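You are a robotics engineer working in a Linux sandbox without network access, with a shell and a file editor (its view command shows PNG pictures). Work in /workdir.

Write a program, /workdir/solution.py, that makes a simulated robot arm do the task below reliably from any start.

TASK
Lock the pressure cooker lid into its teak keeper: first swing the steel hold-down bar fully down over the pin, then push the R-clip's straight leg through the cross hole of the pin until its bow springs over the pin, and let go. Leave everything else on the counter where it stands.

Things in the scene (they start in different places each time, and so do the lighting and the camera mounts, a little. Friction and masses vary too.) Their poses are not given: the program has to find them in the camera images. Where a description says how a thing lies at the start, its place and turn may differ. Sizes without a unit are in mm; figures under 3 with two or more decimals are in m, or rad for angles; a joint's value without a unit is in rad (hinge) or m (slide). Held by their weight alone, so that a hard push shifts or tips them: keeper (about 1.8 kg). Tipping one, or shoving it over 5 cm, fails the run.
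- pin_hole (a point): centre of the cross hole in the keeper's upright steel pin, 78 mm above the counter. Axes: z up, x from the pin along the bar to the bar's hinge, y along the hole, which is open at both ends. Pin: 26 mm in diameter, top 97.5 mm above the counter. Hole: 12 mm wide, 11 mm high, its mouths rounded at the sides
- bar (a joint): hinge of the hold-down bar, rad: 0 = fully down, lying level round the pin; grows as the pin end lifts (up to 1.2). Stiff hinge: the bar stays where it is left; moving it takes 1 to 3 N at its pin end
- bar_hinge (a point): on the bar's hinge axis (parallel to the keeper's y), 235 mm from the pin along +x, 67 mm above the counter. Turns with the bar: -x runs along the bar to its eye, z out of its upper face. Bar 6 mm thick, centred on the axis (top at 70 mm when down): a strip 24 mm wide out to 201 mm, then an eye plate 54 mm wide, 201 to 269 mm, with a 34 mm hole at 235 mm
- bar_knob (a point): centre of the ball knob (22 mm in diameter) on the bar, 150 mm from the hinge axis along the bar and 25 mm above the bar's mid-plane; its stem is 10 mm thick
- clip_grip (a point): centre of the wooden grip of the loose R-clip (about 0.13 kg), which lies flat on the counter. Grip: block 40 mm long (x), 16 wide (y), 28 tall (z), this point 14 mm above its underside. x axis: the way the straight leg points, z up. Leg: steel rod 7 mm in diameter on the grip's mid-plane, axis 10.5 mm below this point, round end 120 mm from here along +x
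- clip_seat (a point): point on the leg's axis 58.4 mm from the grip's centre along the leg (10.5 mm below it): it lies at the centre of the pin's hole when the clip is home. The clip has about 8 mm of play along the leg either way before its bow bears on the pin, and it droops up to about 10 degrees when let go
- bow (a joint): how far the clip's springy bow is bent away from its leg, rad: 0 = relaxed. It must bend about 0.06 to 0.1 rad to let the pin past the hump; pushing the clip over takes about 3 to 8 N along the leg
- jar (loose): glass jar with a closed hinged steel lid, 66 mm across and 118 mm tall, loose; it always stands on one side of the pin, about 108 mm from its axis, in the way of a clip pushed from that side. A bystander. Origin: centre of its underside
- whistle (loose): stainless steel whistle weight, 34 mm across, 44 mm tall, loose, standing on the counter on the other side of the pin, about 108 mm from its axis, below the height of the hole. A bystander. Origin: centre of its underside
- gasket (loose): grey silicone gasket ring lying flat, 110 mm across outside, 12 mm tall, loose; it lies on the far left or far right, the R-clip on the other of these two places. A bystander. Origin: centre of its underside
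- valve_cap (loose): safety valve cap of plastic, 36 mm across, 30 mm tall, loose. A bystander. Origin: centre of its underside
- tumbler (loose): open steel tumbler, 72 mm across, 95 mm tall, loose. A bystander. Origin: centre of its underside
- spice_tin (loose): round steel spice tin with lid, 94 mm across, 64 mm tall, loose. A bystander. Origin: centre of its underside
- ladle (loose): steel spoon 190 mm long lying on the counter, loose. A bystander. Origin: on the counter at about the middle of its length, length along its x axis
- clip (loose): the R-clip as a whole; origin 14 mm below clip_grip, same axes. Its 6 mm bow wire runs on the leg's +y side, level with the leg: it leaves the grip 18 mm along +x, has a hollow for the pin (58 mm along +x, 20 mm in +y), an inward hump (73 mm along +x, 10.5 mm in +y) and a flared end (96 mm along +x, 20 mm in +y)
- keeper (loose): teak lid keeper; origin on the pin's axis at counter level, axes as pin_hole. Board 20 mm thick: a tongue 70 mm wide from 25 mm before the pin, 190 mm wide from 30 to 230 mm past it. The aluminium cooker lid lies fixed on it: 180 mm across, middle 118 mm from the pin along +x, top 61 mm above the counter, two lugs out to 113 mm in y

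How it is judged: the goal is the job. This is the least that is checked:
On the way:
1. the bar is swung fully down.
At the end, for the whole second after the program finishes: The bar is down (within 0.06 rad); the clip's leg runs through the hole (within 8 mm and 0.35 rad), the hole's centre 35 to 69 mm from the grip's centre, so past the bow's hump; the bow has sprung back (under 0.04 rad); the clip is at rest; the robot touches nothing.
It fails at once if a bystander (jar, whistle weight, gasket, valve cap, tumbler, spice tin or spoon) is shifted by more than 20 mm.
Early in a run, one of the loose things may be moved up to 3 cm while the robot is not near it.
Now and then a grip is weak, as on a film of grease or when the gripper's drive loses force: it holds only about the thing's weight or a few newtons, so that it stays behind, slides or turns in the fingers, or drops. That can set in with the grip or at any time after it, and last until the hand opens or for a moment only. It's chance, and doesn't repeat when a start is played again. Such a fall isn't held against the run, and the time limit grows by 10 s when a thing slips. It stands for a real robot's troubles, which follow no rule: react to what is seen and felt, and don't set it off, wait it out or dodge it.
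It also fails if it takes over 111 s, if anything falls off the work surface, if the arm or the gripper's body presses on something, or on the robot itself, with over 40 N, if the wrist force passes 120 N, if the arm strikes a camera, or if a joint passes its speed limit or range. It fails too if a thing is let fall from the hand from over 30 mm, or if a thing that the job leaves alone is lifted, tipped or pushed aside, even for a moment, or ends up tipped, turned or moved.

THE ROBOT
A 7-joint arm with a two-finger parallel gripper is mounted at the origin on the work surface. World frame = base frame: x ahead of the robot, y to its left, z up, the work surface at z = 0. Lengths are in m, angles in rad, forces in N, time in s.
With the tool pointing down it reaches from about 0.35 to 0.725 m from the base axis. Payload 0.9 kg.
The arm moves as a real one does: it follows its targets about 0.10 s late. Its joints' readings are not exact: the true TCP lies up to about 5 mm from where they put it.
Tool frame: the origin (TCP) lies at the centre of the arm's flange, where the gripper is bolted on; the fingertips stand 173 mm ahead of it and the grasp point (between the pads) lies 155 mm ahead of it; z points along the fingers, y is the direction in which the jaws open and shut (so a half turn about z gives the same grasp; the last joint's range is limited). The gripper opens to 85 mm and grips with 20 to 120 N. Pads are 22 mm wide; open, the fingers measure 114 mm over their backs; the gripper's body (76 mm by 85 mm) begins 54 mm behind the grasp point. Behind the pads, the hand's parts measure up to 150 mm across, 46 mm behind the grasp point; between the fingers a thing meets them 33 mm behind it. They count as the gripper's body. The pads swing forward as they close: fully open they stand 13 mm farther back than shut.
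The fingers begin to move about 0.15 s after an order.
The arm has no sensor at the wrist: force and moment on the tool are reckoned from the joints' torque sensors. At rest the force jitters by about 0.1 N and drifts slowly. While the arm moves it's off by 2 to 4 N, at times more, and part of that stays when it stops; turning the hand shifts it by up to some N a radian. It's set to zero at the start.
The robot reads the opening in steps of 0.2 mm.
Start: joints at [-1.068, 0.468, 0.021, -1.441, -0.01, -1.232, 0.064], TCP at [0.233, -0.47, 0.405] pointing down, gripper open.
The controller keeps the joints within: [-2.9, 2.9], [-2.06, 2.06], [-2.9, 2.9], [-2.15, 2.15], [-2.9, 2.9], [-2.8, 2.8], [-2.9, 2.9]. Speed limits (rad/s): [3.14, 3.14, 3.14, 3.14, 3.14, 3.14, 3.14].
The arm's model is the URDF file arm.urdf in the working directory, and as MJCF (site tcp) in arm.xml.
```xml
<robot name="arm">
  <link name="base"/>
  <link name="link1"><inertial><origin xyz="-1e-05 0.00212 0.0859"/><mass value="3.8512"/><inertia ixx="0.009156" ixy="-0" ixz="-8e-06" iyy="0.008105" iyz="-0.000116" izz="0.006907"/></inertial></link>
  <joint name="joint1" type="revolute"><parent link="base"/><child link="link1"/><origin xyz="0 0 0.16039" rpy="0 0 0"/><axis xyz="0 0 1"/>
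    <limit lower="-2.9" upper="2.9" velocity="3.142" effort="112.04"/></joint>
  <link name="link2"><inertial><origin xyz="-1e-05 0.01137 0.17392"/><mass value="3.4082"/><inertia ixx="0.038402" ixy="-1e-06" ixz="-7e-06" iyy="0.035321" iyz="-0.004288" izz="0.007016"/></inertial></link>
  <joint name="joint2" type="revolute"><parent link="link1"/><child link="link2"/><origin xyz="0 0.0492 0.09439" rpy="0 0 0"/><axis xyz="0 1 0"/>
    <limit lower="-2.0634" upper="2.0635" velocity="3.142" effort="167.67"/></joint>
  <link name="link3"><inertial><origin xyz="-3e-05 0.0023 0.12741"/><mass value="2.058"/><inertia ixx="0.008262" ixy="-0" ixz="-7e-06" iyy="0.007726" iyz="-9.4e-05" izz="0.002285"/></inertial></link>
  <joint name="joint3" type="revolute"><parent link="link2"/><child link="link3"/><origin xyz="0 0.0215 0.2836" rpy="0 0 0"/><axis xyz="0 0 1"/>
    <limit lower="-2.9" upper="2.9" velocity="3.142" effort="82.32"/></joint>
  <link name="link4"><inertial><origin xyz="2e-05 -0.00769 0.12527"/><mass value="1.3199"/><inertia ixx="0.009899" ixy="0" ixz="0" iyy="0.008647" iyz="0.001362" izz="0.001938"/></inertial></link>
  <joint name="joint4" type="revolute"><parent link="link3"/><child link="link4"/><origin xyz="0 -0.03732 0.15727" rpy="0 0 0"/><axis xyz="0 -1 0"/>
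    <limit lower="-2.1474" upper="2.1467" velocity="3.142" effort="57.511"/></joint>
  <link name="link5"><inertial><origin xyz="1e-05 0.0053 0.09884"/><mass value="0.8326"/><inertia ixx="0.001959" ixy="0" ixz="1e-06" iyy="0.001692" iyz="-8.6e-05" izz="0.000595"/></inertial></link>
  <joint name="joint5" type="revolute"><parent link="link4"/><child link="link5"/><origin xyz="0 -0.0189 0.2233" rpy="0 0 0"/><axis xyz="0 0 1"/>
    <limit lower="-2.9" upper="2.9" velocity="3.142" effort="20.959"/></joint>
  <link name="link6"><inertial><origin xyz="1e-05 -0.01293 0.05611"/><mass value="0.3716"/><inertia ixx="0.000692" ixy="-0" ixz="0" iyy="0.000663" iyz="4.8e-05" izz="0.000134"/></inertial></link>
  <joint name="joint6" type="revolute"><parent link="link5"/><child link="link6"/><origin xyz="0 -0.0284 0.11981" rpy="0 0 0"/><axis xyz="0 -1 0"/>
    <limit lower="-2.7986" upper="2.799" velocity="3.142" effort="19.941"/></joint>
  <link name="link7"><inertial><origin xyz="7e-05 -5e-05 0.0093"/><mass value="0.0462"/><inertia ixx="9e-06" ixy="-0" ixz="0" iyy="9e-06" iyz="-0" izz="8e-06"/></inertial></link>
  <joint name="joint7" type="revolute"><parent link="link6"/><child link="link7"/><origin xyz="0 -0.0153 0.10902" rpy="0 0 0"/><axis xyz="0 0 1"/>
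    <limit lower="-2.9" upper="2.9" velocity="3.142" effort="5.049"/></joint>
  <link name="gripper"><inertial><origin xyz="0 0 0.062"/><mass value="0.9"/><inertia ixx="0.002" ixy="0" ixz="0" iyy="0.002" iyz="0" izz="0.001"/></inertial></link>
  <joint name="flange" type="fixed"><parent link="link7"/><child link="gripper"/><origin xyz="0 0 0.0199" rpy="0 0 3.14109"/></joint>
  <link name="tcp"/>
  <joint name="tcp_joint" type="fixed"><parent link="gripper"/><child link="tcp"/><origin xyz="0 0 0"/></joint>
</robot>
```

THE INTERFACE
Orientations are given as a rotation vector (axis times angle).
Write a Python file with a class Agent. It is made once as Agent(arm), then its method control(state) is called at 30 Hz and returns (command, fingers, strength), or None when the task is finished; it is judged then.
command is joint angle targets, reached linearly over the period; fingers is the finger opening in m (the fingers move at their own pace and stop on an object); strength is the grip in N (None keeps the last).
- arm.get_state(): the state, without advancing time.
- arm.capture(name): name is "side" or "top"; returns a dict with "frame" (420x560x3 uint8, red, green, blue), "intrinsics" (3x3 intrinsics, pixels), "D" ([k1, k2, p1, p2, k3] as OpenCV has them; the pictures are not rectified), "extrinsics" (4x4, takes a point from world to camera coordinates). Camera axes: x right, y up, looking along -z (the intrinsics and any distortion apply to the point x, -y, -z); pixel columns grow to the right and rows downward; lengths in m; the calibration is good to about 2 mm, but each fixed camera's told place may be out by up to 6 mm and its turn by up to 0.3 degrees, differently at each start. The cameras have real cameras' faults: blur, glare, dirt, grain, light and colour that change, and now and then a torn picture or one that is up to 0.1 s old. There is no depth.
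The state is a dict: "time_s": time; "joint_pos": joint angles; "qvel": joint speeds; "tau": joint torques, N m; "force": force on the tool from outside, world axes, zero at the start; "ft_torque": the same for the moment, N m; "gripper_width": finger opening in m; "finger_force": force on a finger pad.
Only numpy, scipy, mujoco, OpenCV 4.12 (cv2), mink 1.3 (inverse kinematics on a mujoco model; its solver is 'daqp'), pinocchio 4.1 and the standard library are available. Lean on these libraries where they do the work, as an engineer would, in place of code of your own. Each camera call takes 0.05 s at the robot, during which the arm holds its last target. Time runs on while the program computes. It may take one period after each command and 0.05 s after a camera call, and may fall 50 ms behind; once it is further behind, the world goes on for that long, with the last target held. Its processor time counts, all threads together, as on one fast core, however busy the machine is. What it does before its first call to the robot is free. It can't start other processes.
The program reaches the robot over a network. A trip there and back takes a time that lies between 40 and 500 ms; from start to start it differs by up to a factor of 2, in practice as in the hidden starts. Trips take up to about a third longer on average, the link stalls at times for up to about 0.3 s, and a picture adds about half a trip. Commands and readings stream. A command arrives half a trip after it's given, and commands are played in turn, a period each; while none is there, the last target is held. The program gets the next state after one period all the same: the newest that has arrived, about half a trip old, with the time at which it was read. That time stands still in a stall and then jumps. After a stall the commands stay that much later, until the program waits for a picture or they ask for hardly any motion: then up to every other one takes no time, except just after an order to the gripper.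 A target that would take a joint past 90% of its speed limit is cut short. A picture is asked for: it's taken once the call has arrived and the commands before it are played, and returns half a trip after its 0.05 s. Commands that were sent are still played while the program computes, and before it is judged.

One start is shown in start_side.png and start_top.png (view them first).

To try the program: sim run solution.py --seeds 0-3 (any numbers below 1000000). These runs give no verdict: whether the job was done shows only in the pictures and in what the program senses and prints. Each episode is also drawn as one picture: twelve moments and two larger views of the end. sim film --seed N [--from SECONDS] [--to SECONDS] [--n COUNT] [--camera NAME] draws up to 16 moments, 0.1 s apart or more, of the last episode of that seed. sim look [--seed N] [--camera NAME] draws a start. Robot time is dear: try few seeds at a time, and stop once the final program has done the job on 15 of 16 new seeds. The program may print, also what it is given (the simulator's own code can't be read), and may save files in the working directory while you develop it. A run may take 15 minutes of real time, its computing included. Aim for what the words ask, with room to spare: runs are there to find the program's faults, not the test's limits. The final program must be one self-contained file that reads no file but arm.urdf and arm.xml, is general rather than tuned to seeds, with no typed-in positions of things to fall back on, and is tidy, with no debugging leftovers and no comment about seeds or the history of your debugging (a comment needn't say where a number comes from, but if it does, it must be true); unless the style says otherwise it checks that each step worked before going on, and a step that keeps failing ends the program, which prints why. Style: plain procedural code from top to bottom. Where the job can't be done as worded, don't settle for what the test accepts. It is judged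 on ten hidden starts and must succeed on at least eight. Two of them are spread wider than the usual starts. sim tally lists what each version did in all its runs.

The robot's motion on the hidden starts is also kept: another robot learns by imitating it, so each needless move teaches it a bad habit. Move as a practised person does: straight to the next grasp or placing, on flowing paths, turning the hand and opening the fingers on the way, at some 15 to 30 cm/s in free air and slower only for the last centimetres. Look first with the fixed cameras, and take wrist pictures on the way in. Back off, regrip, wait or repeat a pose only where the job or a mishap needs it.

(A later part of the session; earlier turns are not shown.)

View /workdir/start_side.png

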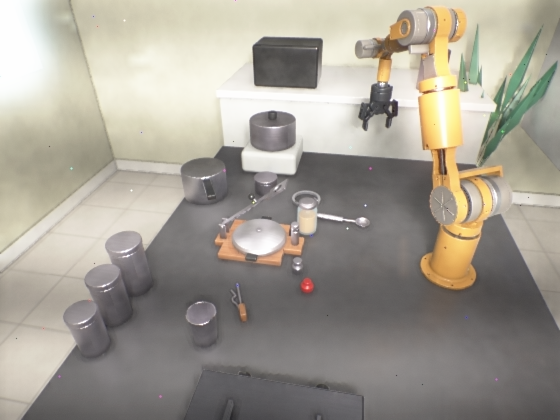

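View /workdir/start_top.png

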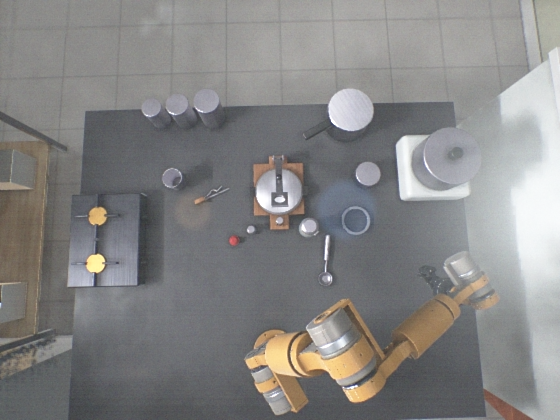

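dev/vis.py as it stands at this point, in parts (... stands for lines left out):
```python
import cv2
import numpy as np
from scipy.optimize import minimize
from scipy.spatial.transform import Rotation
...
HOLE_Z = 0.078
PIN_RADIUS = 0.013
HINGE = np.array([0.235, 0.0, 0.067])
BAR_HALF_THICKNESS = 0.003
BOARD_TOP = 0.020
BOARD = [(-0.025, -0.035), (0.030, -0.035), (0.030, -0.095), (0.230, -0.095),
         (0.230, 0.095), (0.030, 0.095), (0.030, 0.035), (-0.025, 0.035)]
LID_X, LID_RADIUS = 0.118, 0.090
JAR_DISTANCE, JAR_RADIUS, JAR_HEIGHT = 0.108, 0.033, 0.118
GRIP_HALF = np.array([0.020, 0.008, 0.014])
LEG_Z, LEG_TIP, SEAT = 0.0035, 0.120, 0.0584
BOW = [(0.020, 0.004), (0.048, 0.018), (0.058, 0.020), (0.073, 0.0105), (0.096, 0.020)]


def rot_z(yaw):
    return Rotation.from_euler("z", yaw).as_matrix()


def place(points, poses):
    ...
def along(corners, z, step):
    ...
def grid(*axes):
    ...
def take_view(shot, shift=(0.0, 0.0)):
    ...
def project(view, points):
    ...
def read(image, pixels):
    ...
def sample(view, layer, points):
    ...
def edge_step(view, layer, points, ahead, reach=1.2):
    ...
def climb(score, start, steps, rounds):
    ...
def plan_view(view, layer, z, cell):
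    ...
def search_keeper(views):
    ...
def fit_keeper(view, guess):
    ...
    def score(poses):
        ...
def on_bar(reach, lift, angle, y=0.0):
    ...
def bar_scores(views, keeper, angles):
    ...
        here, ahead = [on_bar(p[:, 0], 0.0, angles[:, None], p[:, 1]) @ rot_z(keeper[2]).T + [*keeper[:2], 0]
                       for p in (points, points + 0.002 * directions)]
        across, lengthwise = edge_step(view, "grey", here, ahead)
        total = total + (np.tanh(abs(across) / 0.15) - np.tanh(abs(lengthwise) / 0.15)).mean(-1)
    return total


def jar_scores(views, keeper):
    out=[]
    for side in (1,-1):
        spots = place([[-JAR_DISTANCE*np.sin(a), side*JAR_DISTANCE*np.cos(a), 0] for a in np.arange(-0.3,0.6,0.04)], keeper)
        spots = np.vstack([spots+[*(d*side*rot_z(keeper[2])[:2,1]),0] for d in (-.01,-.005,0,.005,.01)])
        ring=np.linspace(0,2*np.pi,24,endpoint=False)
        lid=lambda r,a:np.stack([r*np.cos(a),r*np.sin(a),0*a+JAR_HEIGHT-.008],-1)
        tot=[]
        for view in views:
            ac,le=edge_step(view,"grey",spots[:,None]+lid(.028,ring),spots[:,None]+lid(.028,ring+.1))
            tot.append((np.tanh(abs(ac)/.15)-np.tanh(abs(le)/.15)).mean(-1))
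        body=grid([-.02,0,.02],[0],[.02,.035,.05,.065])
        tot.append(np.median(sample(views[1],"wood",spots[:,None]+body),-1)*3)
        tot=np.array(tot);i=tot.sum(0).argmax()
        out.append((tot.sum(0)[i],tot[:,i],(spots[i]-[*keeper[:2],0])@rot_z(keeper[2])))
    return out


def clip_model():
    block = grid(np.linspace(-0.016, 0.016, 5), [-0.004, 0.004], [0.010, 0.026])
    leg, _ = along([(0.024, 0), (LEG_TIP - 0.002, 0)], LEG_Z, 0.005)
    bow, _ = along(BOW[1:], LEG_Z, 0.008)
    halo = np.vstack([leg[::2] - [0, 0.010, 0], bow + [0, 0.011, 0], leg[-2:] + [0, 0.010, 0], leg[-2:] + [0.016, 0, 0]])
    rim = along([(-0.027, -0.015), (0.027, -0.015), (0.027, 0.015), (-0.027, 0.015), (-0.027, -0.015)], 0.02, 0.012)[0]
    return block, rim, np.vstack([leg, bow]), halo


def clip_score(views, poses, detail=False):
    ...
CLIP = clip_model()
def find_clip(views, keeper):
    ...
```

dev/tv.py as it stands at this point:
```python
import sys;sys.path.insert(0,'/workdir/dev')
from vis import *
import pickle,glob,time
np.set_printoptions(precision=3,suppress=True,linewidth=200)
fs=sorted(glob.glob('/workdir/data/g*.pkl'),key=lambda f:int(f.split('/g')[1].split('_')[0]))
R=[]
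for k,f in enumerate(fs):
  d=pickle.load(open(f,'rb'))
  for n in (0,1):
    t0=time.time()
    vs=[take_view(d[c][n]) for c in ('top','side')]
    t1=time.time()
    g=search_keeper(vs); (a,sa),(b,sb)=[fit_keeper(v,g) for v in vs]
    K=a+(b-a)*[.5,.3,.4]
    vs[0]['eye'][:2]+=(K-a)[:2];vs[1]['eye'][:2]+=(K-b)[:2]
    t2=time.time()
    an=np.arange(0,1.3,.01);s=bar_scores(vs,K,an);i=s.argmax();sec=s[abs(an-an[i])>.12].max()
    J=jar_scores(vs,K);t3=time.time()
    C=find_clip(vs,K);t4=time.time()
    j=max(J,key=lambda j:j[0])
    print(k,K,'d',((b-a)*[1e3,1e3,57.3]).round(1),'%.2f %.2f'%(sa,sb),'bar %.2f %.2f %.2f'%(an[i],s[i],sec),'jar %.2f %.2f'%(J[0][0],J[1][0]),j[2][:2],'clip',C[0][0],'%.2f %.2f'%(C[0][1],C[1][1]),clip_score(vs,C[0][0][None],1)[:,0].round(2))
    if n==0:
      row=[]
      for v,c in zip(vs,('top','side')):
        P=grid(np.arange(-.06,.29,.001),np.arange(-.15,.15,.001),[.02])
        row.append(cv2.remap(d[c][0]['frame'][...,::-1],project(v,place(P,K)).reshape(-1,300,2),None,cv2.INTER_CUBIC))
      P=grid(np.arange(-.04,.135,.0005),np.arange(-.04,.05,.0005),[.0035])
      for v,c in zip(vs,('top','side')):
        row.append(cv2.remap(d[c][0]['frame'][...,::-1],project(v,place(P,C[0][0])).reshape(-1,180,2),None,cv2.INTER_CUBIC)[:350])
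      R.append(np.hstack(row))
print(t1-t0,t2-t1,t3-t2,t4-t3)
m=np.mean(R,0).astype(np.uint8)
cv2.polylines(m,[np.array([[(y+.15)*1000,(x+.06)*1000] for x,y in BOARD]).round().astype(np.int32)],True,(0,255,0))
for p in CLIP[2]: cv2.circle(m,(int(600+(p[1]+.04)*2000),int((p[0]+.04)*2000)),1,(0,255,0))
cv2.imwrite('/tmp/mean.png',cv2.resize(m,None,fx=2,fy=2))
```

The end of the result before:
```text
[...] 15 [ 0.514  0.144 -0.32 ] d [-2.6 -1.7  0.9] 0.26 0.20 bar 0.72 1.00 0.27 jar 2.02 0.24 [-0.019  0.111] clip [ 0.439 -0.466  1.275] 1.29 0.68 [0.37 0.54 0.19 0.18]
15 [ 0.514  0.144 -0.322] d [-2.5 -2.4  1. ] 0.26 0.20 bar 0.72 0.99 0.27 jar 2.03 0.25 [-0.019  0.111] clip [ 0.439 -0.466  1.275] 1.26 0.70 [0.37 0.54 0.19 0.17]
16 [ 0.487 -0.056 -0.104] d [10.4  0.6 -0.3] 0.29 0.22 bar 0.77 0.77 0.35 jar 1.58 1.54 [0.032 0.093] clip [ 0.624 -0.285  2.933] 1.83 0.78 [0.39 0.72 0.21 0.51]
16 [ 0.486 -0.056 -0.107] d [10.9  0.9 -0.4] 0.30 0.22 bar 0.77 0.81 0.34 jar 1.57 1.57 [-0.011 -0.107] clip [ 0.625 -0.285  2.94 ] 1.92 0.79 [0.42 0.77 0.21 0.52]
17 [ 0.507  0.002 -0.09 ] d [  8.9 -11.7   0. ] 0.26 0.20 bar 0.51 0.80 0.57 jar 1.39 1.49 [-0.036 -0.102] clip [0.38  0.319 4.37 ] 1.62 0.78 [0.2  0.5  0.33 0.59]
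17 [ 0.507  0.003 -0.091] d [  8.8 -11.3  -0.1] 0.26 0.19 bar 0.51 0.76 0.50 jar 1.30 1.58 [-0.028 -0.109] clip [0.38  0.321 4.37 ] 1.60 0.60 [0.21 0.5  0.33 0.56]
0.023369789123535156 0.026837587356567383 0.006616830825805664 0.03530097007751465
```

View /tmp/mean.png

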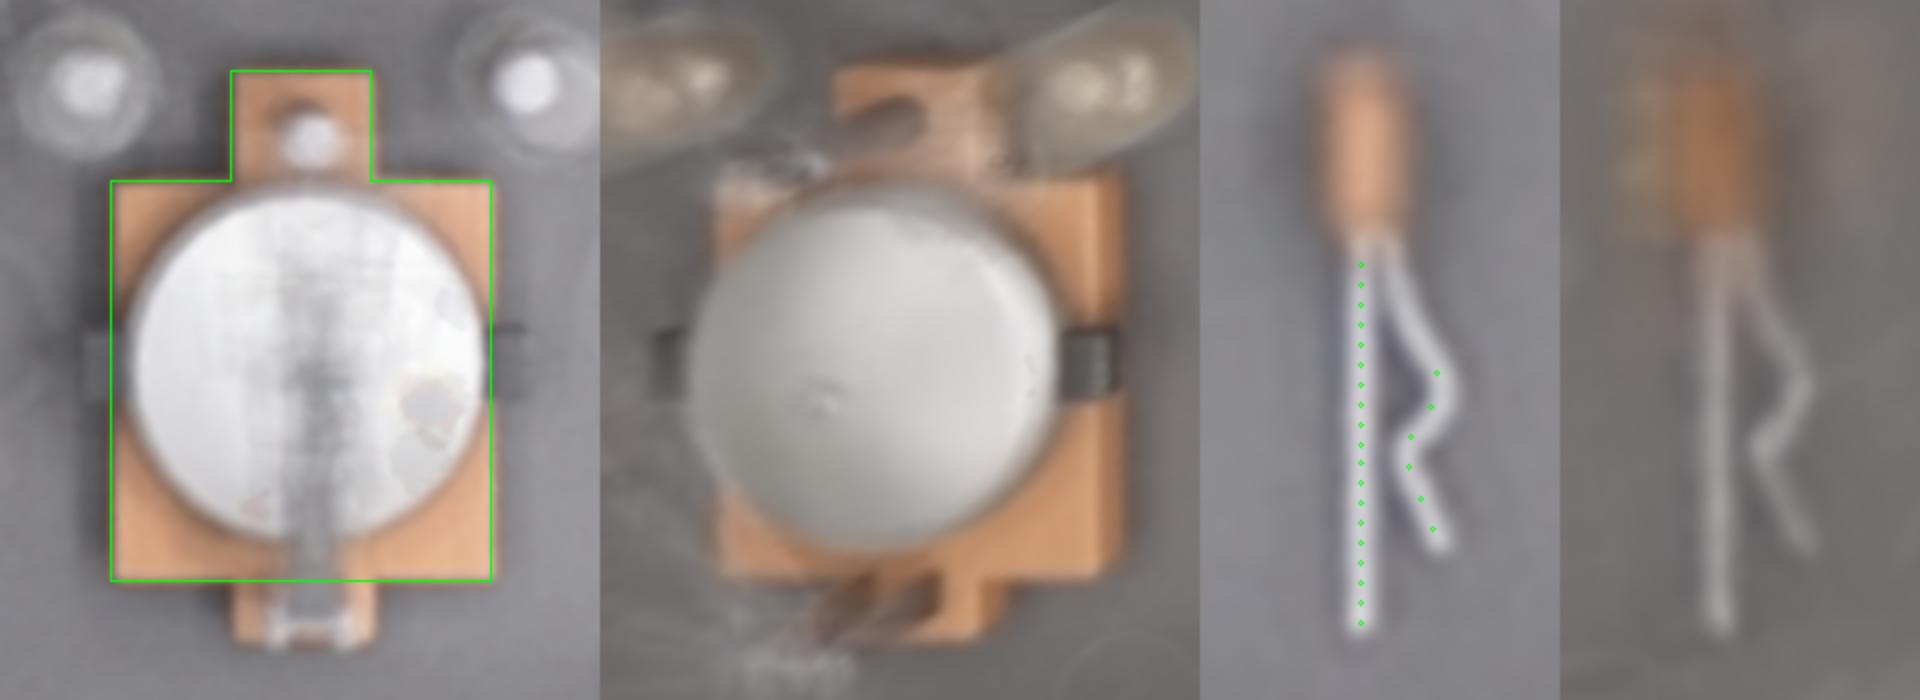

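```bash
cd /workdir; python - <<'E'
s=open('dev/vis.py').read()
a=s.index('def jar_scores');b=s.index('def clip_model')
s=s[:a]+'''def jar_score(views, keeper, side):
    """How much the place on one side of the pin looks like the jar: a wide lid over a tinted body."""
    spots = place(grid(np.arange(-0.040, 0.001, 0.005), side * (JAR_DISTANCE + np.arange(-0.01, 0.011, 0.005)), [0]), keeper)[:, None]
    turns = np.linspace(0, 2 * np.pi, 24, endpoint=False)
    rim, ahead = [np.stack([0.028 * np.cos(a), 0.028 * np.sin(a), 0 * a + JAR_HEIGHT - 0.008], -1) for a in (turns, turns + 0.1)]
    body = grid([-0.02, -0.01, 0, 0.01], [0], [0.015, 0.03, 0.045])
    score = 3 * np.minimum(np.median(sample(views[1], "wood", spots + body), -1), 0.2)
    for view in views:
        across, lengthwise = edge_step(view, "grey", spots + rim, spots + ahead)
        score = score + (np.tanh(abs(across) / 0.15) - np.tanh(abs(lengthwise) / 0.15)).mean(-1)
    return score.max()


'''+s[b:]
s=s.replace("BOW = [(0.020, 0.004), (0.048, 0.018), (0.058, 0.020)","BOW = [(0.028, 0.009), (0.050, 0.020), (0.059, 0.020)").replace("along(BOW[1:]","along(BOW")
open('dev/vis.py','w').write(s)
t=open('dev/tv.py').read()
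t=t.replace("J=jar_scores(vs,K)","J=[[jar_score(vs,K,q)] for q in (1,-1)]").replace("j[2][:2],","")
open('dev/tv.py','w').write(t)
E
python dev/tv.py | awk 'NR%2==1' | sed 's/.*bar/bar/'
cat > dev/mot.py <<'E'
import mink, mujoco
from pathlib import Path
RATE = 30
FINGERTIP = 0.173
DOWN = np.diag([1.0, -1.0, -1.0])

def make_robot(arm):
    model = mujoco.MjModel.from_xml_path("arm.xml")
    r = SimpleNamespace(arm=arm, model=model, data=mujoco.MjData(model), config=mink.Configuration(model))
    r.task = mink.FrameTask("tcp", "site", position_cost=1.0, orientation_cost=0.5)
    r.posture = mink.PostureTask(model, cost=[1e-4, 1e-4, 1e-2, 1e-4, 1e-4, 1e-4, 1e-4])
    r.posture.set_target(np.zeros(7))
    r.limits = [mink.ConfigurationLimit(model)]
    return r

def tip_pose(r, q):
    r.data.qpos[:] = q
    mujoco.mj_kinematics(r.model, r.data)
    turn = r.data.site("tcp").xmat.reshape(3, 3)
    return np.array([*(r.data.site("tcp").xpos + FINGERTIP * turn[:, 2]), np.arctan2(turn[1, 0], turn[0, 0])])

def step(r, pose):
    turn = rot_z(pose[3]) @ DOWN
    r.task.set_target(mink.SE3.from_rotation_and_translation(mink.SO3.from_matrix(turn), pose[:3] + [0, 0, FINGERTIP]))
    for _ in range(3):
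        r.config.integrate_inplace(mink.solve_ik(r.config, [r.task, r.posture], 1.0, "daqp", damping=1e-7, limits=r.limits), 1.0)
    r.pose = np.array(pose)
    r.state = yield r.config.q.copy(), r.fingers, r.strength

def path(start, legs, blend=11):
    poses = [np.array(start)]
    for goal, speed in legs:
        way = np.array(goal) - poses[-1]
        n = max(1, int(np.ceil(RATE * max(np.linalg.norm(way[:3]) / speed, abs(way[3]) / 1.7))))
        poses += list(poses[-1] + way * np.arange(1, n + 1)[:, None] / n)
    w = np.hanning(blend + 2)[1:-1]
    poses = np.pad(poses, ((blend - 1, blend - 1), (0, 0)), "edge")
    return np.stack([np.convolve(c, w / w.sum(), "valid") for c in poses.T], 1)[1:]

def glide(r, legs):
    for p in path(r.pose, legs): yield from step(r, p)

def hold(r, t):
    for _ in range(round(t * RATE)): yield from step(r, r.pose)

def near(a, b, period): return b + (a - b + period / 2) % period - period / 2

def look(r):
    return [take_view(r.arm.capture(c)) for c in ("top", "side")]

def mark(r, s): r.marks.append((len(r.log), s))

def job(r):
    vs = look(r)
    g=search_keeper(vs); (a,sa),(b,sb)=[fit_keeper(v,g) for v in vs]
    K=a+(b-a)*[.5,.3,.4]
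    vs[0]['eye'][:2]+=(K-a)[:2];vs[1]['eye'][:2]+=(K-b)[:2]
    an=np.arange(0,1.3,.01);ang=an[bar_scores(vs,K,an).argmax()]
    side=1 if jar_score(vs,K,1)<jar_score(vs,K,-1) else -1
    C=find_clip(vs,K)[0][0]
    print(K,a,b,ang,side,C); r.K=K;r.C=C
    yaw=near(K[2],r.pose[3],np.pi)
    W=lambda p,yaw=yaw: np.array([*place([p],K)[0],yaw])
    def push(a,gap=0):
        return W(on_bar(0.195,.003+gap,a)+[.011*min(1,a/.15),0,0])
    p0=push(ang,.03)
    legs=[(p0+[0,-.07,.02,0],.3),(p0,.25)]+[(push(a),.15) for a in np.linspace(ang,.05,8)]
    mark(r,'go')
    yield from glide(r,legs)
    mark(r,'press')
    yield from hold(r,.3)
    f0=r.state['force'].copy()
    for i in range(75):
        yield from step(r,r.pose-[0,0,.008/RATE,0])
        if r.state['force'][2]-f0[2]>8: break
    z=tip_pose(r,r.state['joint_pos'])[2]; print('bar z',z)
    yield from hold(r,.5)
    mark(r,'lift')
    yield from glide(r,[([*r.pose[:2],z+.005,yaw],.05)])
    yield from hold(r,.5); look(r)
    mark(r,'touch')
    d=np.array([*-rot_z(K[2])[:,0],0])
    for i in range(150):
        yield from step(r,r.pose+d*.008/RATE)
        if i==20: f0=r.state['force'].copy()
        if i>20 and (f0-r.state['force'])@d[:3]>4: break
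    p=tip_pose(r,r.state['joint_pos']); dx=-(p[:2]-K[:2])@d[:2]-.024;print('dx',dx)
    yield from hold(r,.5)
    mark(r,'back')
    for i in range(30): yield from step(r,r.pose-d*.008/RATE)
    K[:2]-=d[:2]*dx; C[:2]-=d[:2]*dx
    r.fingers=.042
    az=lambda p:np.arctan2(p[1],p[0])
    q7=r.config.q[6]; base=yaw-az(r.pose)
    best=None
    for k in range(-3,4):
        gy=C[2]+k*np.pi
        for m in (-2,-1,0,1,2):
            iy=K[2]-side*np.pi/2+k*np.pi+2*np.pi*m
            qa=q7-(gy-az(C)-base);qb=q7-(iy-az(K)-side*.25-base)
            c=abs(qa-q7)+abs(qb-qa)
            if max(abs(qa),abs(qb))<2.7 and (best is None or c<best[0]): best=(c,gy,iy,qa,qb)
    print(best);_,gy,iy,_,_=best
    G=lambda z:np.array([*C[:2],z,gy])
    mark(r,'toclip')
    yield from glide(r,[([*r.pose[:2],.15,yaw],.25),(G(.15),.3),(G(.03),.25),(G(.006),.06)])
    print(r.config.q)
    r.fingers=0;r.strength=80
    mark(r,'grip')
    yield from hold(r,1.2); print('w',r.state['gripper_width'],r.state['finger_force'])
    look(r)
    I=lambda s,z:W([0,side*s,z],iy)
    mark(r,'carry')
    yield from glide(r,[(G(.03),.15),(G(.15),.25),(I(.155,.15),.25),(I(.155,.0805),.15)])
    print(r.config.q)
    yield from hold(r,.5); look(r)
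    mark(r,'insert')
    f0=r.state['force'].copy()
    for s in np.arange(.155,.054,-.015/RATE):
        yield from step(r,I(s,.0805))
        if np.linalg.norm(r.state['force']-f0)>14: print('stop',s);break
    yield from hold(r,.7);look(r)
    mark(r,'open')
    r.fingers=.04
    yield from hold(r,.7)
    yield from glide(r,[(r.pose+[0,0,.08,0],.2)])
    yield from hold(r,.3);look(r)

class Agent:
    def __init__(self, arm):
        self.r = make_robot(Spy(arm)); self.job=None
        self.r.log=LOG;self.r.marks=[]
    def control(self, state):
        r=self.r
        try:
            if self.job is None:
                r.state=state;r.config.update(state['joint_pos']);r.pose=tip_pose(r,state['joint_pos']);r.fingers=0.0;r.strength=40
                self.job=job(r); out=next(self.job)
            else: out=self.job.send(state)
            LOG.append((state,out,r.pose.copy(),tip_pose(r,state['joint_pos'])))
            return out
        except StopIteration:
            import pickle,time
            n=f'/workdir/data/r{int(time.time()*1000)%10**8}.pkl';print(n)
            pickle.dump(dict(log=LOG,marks=r.marks,shots=SHOTS,K=r.K,C=r.C),open(n,'wb'))
LOG=[];SHOTS=[]
class Spy:
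    def __init__(s,a): s.a=a
    def capture(s,c):
        o=s.a.capture(c);SHOTS.append((len(LOG),c,o));return o
E
(echo "from types import SimpleNamespace"; cat dev/vis.py dev/mot.py) > dev/e1.py; sim run dev/e1.py --seeds 0-1
```

```text
bar 0.89 0.79 0.32 jar 1.44 0.17 clip [ 0.5   -0.173  4.715] 1.47 0.67 [0.41 0.58 0.26 0.22]
bar 0.57 0.79 0.36 jar 0.22 1.44 clip [0.395 0.382 0.148] 1.87 0.81 [0.35 0.52 0.4  0.59]
bar 0.74 0.76 0.31 jar 0.40 1.32 clip [0.515 0.262 0.203] 1.60 0.79 [0.34 0.31 0.33 0.62]
bar 0.77 0.83 0.37 jar 1.44 0.14 clip [0.453 0.311 4.822] 1.61 0.73 [0.34 0.45 0.32 0.51]
bar 0.42 0.79 0.53 jar 1.37 0.24 clip [ 0.629 -0.351  1.795] 1.24 0.65 [0.33 0.42 0.22 0.27]
bar 0.41 0.77 0.48 jar 1.32 0.22 clip [0.439 0.364 0.15 ] 1.18 0.62 [0.27 0.24 0.29 0.39]
bar 1.20 0.56 0.50 jar 0.43 1.39 clip [ 0.66  -0.204  3.453] 1.69 0.69 [0.36 0.65 0.23 0.45]
bar 0.57 0.82 0.47 jar 0.27 1.40 clip [ 0.578 -0.193  4.107] 1.06 0.73 [0.36 0.47 0.04 0.18]
bar 0.94 0.75 0.34 jar 1.68 0.20 clip [ 0.516 -0.361  1.603] 1.65 0.54 [0.36 0.72 0.2  0.38]
bar 0.81 0.60 0.31 jar 0.12 1.22 clip [ 0.614 -0.186  5.475] 0.79 0.68 [0.17 0.35 0.2  0.08]
bar 0.69 0.92 0.42 jar 1.54 0.34 clip [0.452 0.301 0.693] 1.78 0.53 [0.32 0.6  0.29 0.56]
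bar 0.44 0.57 0.23 jar 1.31 0.17 clip [ 0.56  -0.216  5.39 ] 0.66 0.52 [0.08 0.09 0.19 0.29]
bar 0.58 0.86 0.37 jar 0.29 1.62 clip [ 0.603 -0.235  2.015] 1.70 0.68 [0.37 0.59 0.26 0.49]
bar 0.43 0.72 0.46 jar 1.59 0.19 clip [ 0.433 -0.35   1.158] 1.36 0.60 [0.35 0.61 0.2  0.21]
bar 0.77 0.93 0.45 jar 0.29 1.51 clip [0.565 0.228 0.988] 1.28 0.66 [0.28 0.4  0.28 0.32]
bar 0.72 1.00 0.27 jar 1.71 0.20 clip [ 0.439 -0.465  1.275] 1.24 0.64 [0.37 0.51 0.19 0.17]
bar 0.77 0.77 0.35 jar 0.32 1.35 clip [ 0.623 -0.284  2.948] 1.80 0.81 [0.38 0.69 0.21 0.52]
bar 0.51 0.80 0.57 jar 0.24 1.25 clip [0.38  0.319 4.37 ] 1.58 0.78 [0.2  0.49 0.33 0.57]
0.027379989624023438 0.03927898406982422 0.006512165069580078 0.040463924407958984
seed 0: ran (36.25 s)
  peaks (forces smoothed over 0.04 s; joint_speed as a share of its limit): {'wrist_N': 30.53, 'joint_speed': 0.49}
  printed:
    [ 0.52062254  0.05372206 -0.33975   ] [ 0.52609682  0.05201474 -0.34625   ] [ 0.51514825  0.05770583 -0.33      ] 0.89 -1 [ 0.4995 -0.173   4.715 ]
    bar z 0.06669788673075705
    dx -0.0015209099747107366
    (np.float64(3.425076044706755), np.float64(-1.5681853071795855), np.float64(1.231046326794898), np.float64(1.2886155176854763), np.float64(-1.3231462171488775))
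    [-2.77827622e-01  7.69240155e-01 -1.62674230e-04 -1.67770682e+00
      1.76898596e-04 -6.94645679e-01  1.29060751e+00]
    w 0.013764 78.27088594436646
    [-1.32786191e-01  5.63421228e-01  5.39620050e-05 -1.80300214e+00
     -4.12715439e-05 -7.75169270e-01 -1.36325471e+00]
    /workdir/data/r14403658.pkl
seed 1: ran (35.88 s)
  peaks (forces smoothed over 0.04 s; joint_speed as a share of its limit): {'wrist_N': 110.22, 'joint_speed': 0.44}
  printed:
    [0.44215975 0.11244295 0.3135    ] [0.43996228 0.11606666 0.315     ] [0.44435722 0.10398764 0.31125   ] 0.5700000000000001 1 [0.395  0.382  0.1475]
    bar z 0.06710773361532774
    dx 0.0024692661724182337
    (np.float64(1.8171765050913549), np.float64(0.14750000000000002), np.float64(-1.2572963267948951), np.float64(0.6798450248535972), np.float64(1.81731229841851))
    [ 8.19706416e-01  8.06184518e-01 -2.99649810e-05 -1.58972274e+00
      3.19459082e-05 -7.45685384e-01  6.72664831e-01]
    w -0.0 41.79263987811282
    [ 6.42981073e-01  5.60500298e-01 -1.16452502e-04 -1.80880615e+00
      8.88851060e-05 -7.72286202e-01  1.90061767e+00]
    /workdir/data/r14401787.pkl
seed 0 drawn, picture: /workdir/pics/film_20_0.png
seed 1 drawn, picture: /workdir/pics/film_20_1.png
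2 run
```

View /workdir/pics/film_20_0.png

View /workdir/pics/film_20_1.png

```bash
cd /workdir; python -c "import matplotlib" ; cat > dev/plot.py <<'E'
import pickle,sys,numpy as np,cv2
d=pickle.load(open(sys.argv[1],'rb'));L=d['log'];K=d['K']
a=int(sys.argv[2]) if len(sys.argv)>2 else 0;b=int(sys.argv[3]) if len(sys.argv)>3 else len(L)
c,s=np.cos(K[2]),np.sin(K[2]);R=np.array([[c,-s,0],[s,c,0],[0,0,1]])
F=np.array([l[0]['force'] for l in L])@R; T=np.array([l[0]['ft_torque'] for l in L])@R
P=(np.array([l[2][:3] for l in L])-[*K[:2],0])@R*1e3;M=(np.array([l[3][:3] for l in L])-[*K[:2],0])@R*1e3
G=np.array([[l[0]['gripper_width']*1e3,l[0]['finger_force']] for l in L])
print(d['marks'])
def panel(Y,lo,hi,name,h=240):
    im=np.full((h,1700,3),255,np.uint8);X=lambda i:int(50+(i-a)*1640/(b-a));y=lambda v:int(h-5-(np.clip(v,lo,hi)-lo)/(hi-lo)*(h-10))
    for v in np.linspace(lo,hi,9): cv2.line(im,(50,y(v)),(1700,y(v)),(220,220,220));cv2.putText(im,'%.4g'%v,(0,y(v)+4),0,.4,(0,0,0))
    for i,m in d['marks']: cv2.line(im,(X(i),0),(X(i),h),(150,150,150));cv2.putText(im,f'{m} {i}',(X(i),25),0,.4,(0,0,0))
    for k,col in zip(range(Y.shape[1]),((0,0,255),(0,160,0),(255,0,0))):
        cv2.polylines(im,[np.array([(X(i),y(Y[i,k])) for i in range(a,b)])],False,col,1,cv2.LINE_AA)
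    cv2.putText(im,name,(60,12),0,.5,(0,0,0));return im
cv2.imwrite('/tmp/p.png',np.vstack([panel(F,-16,16,'F',400),panel(T,-2,2,'T'),panel(M,-160,160,'pos'),panel(M-P,-8,8,'meas-cmd'),panel(G,0,80,'grip',140)]))
E
python dev/plot.py data/r14401787.pkl; cp /tmp/p.png /tmp/p1.png;python dev/plot.py data/r14403658.pkl
```

View /tmp/p.png

View /tmp/p1.png

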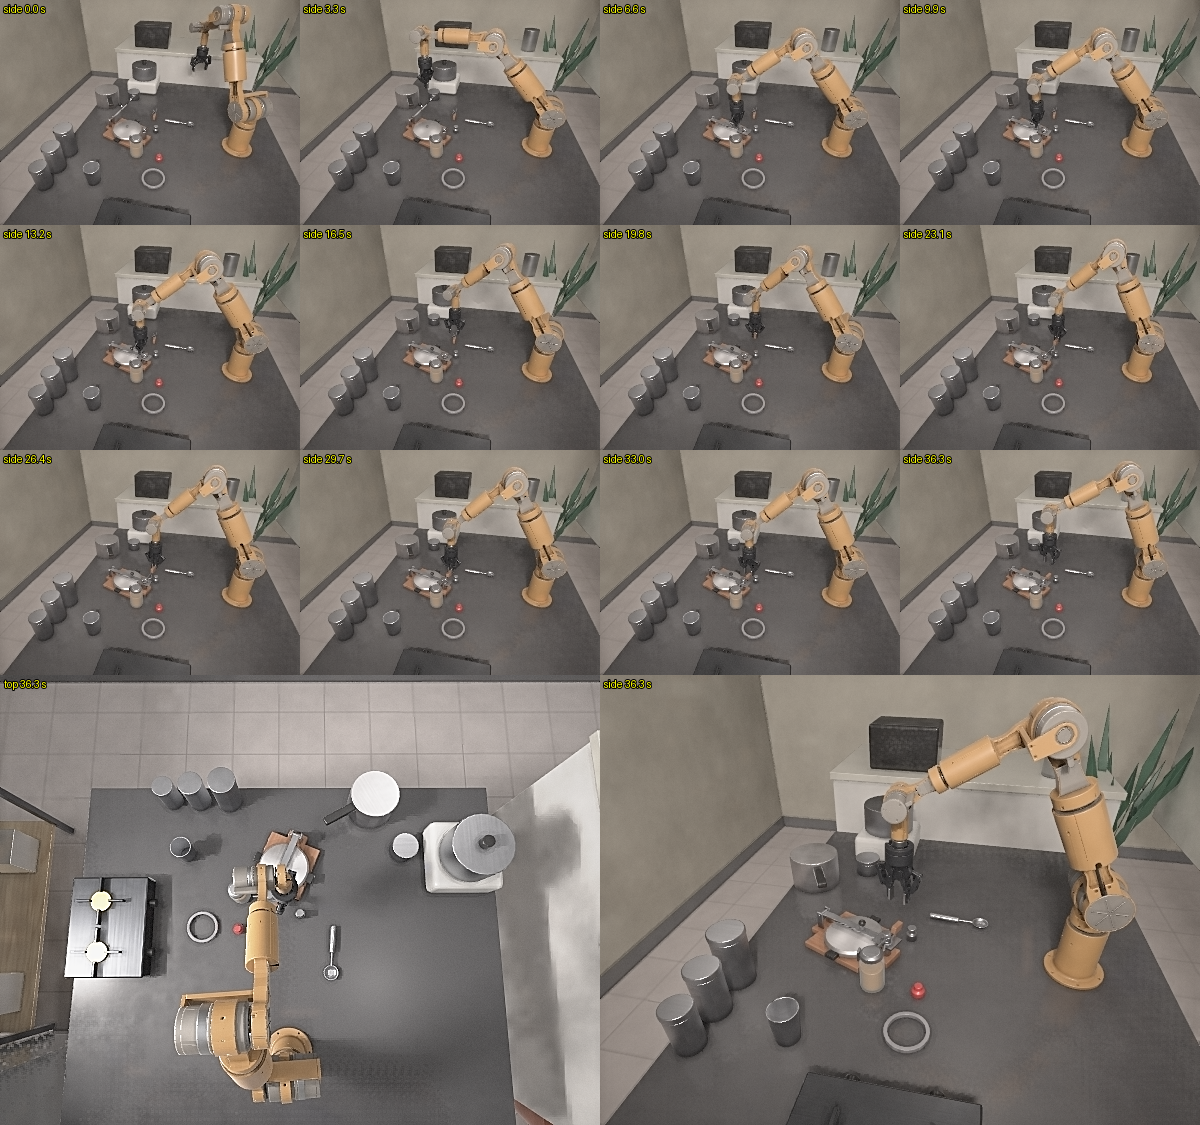

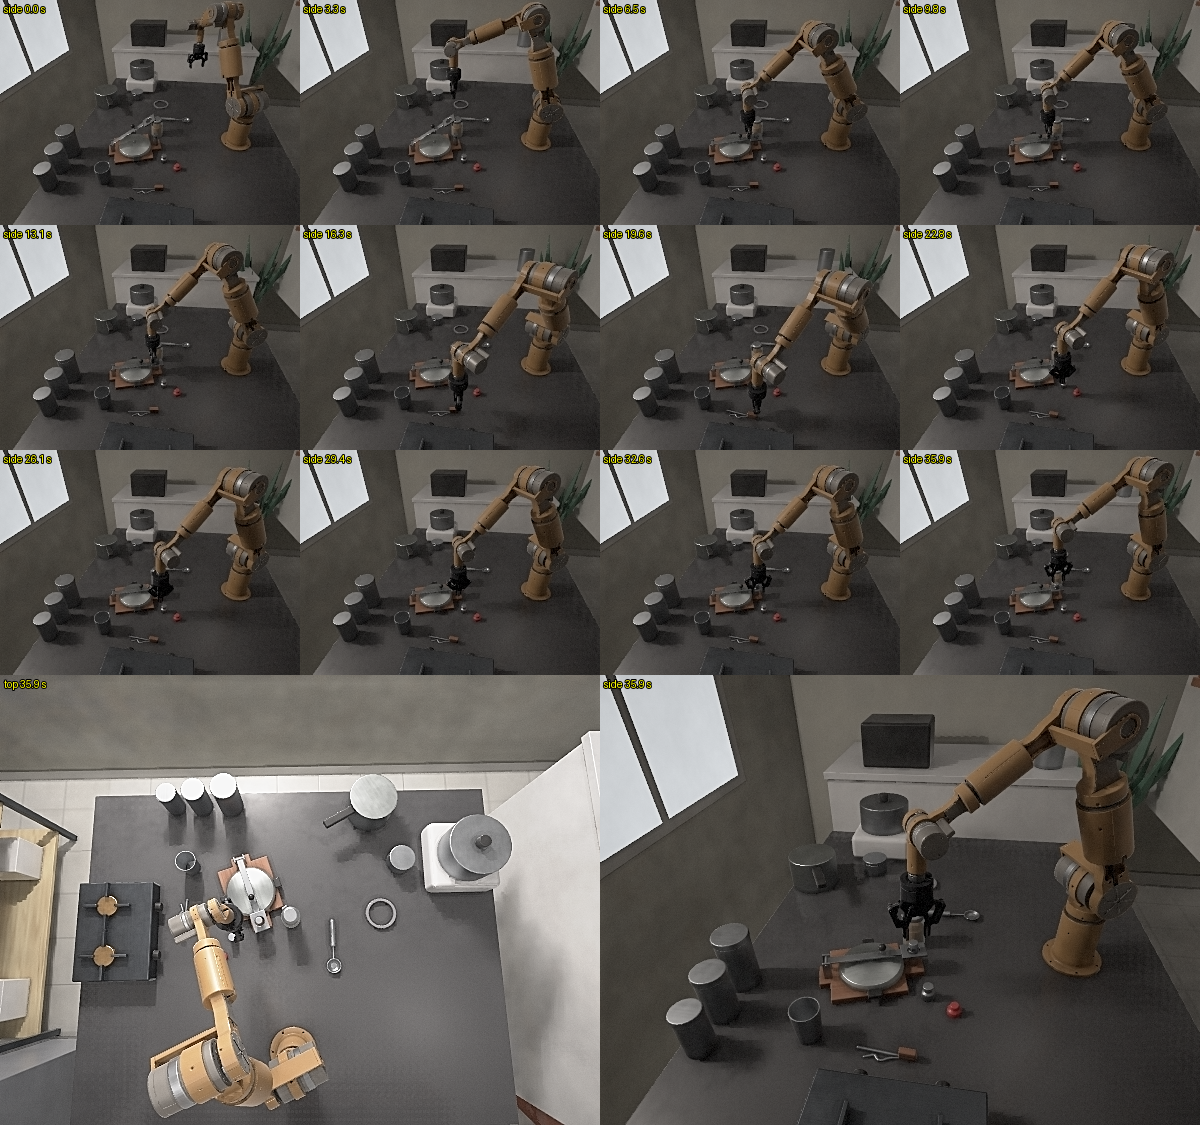

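```text
[(0, 'go'), (110, 'press'), (198, 'lift'), (229, 'touch'), (327, 'back'), (357, 'toclip'), (433, 'grip'), (469, 'carry'), (553, 'insert'), (776, 'open')]
[(0, 'go'), (121, 'press'), (210, 'lift'), (241, 'touch'), (350, 'back'), (380, 'toclip'), (451, 'grip'), (487, 'carry'), (596, 'insert'), (819, 'open')]
Traceback (most recent call last):
  File "<string>", line 1, in <module>
    import matplotlib
ModuleNotFoundError: No module named 'matplotlib'
```

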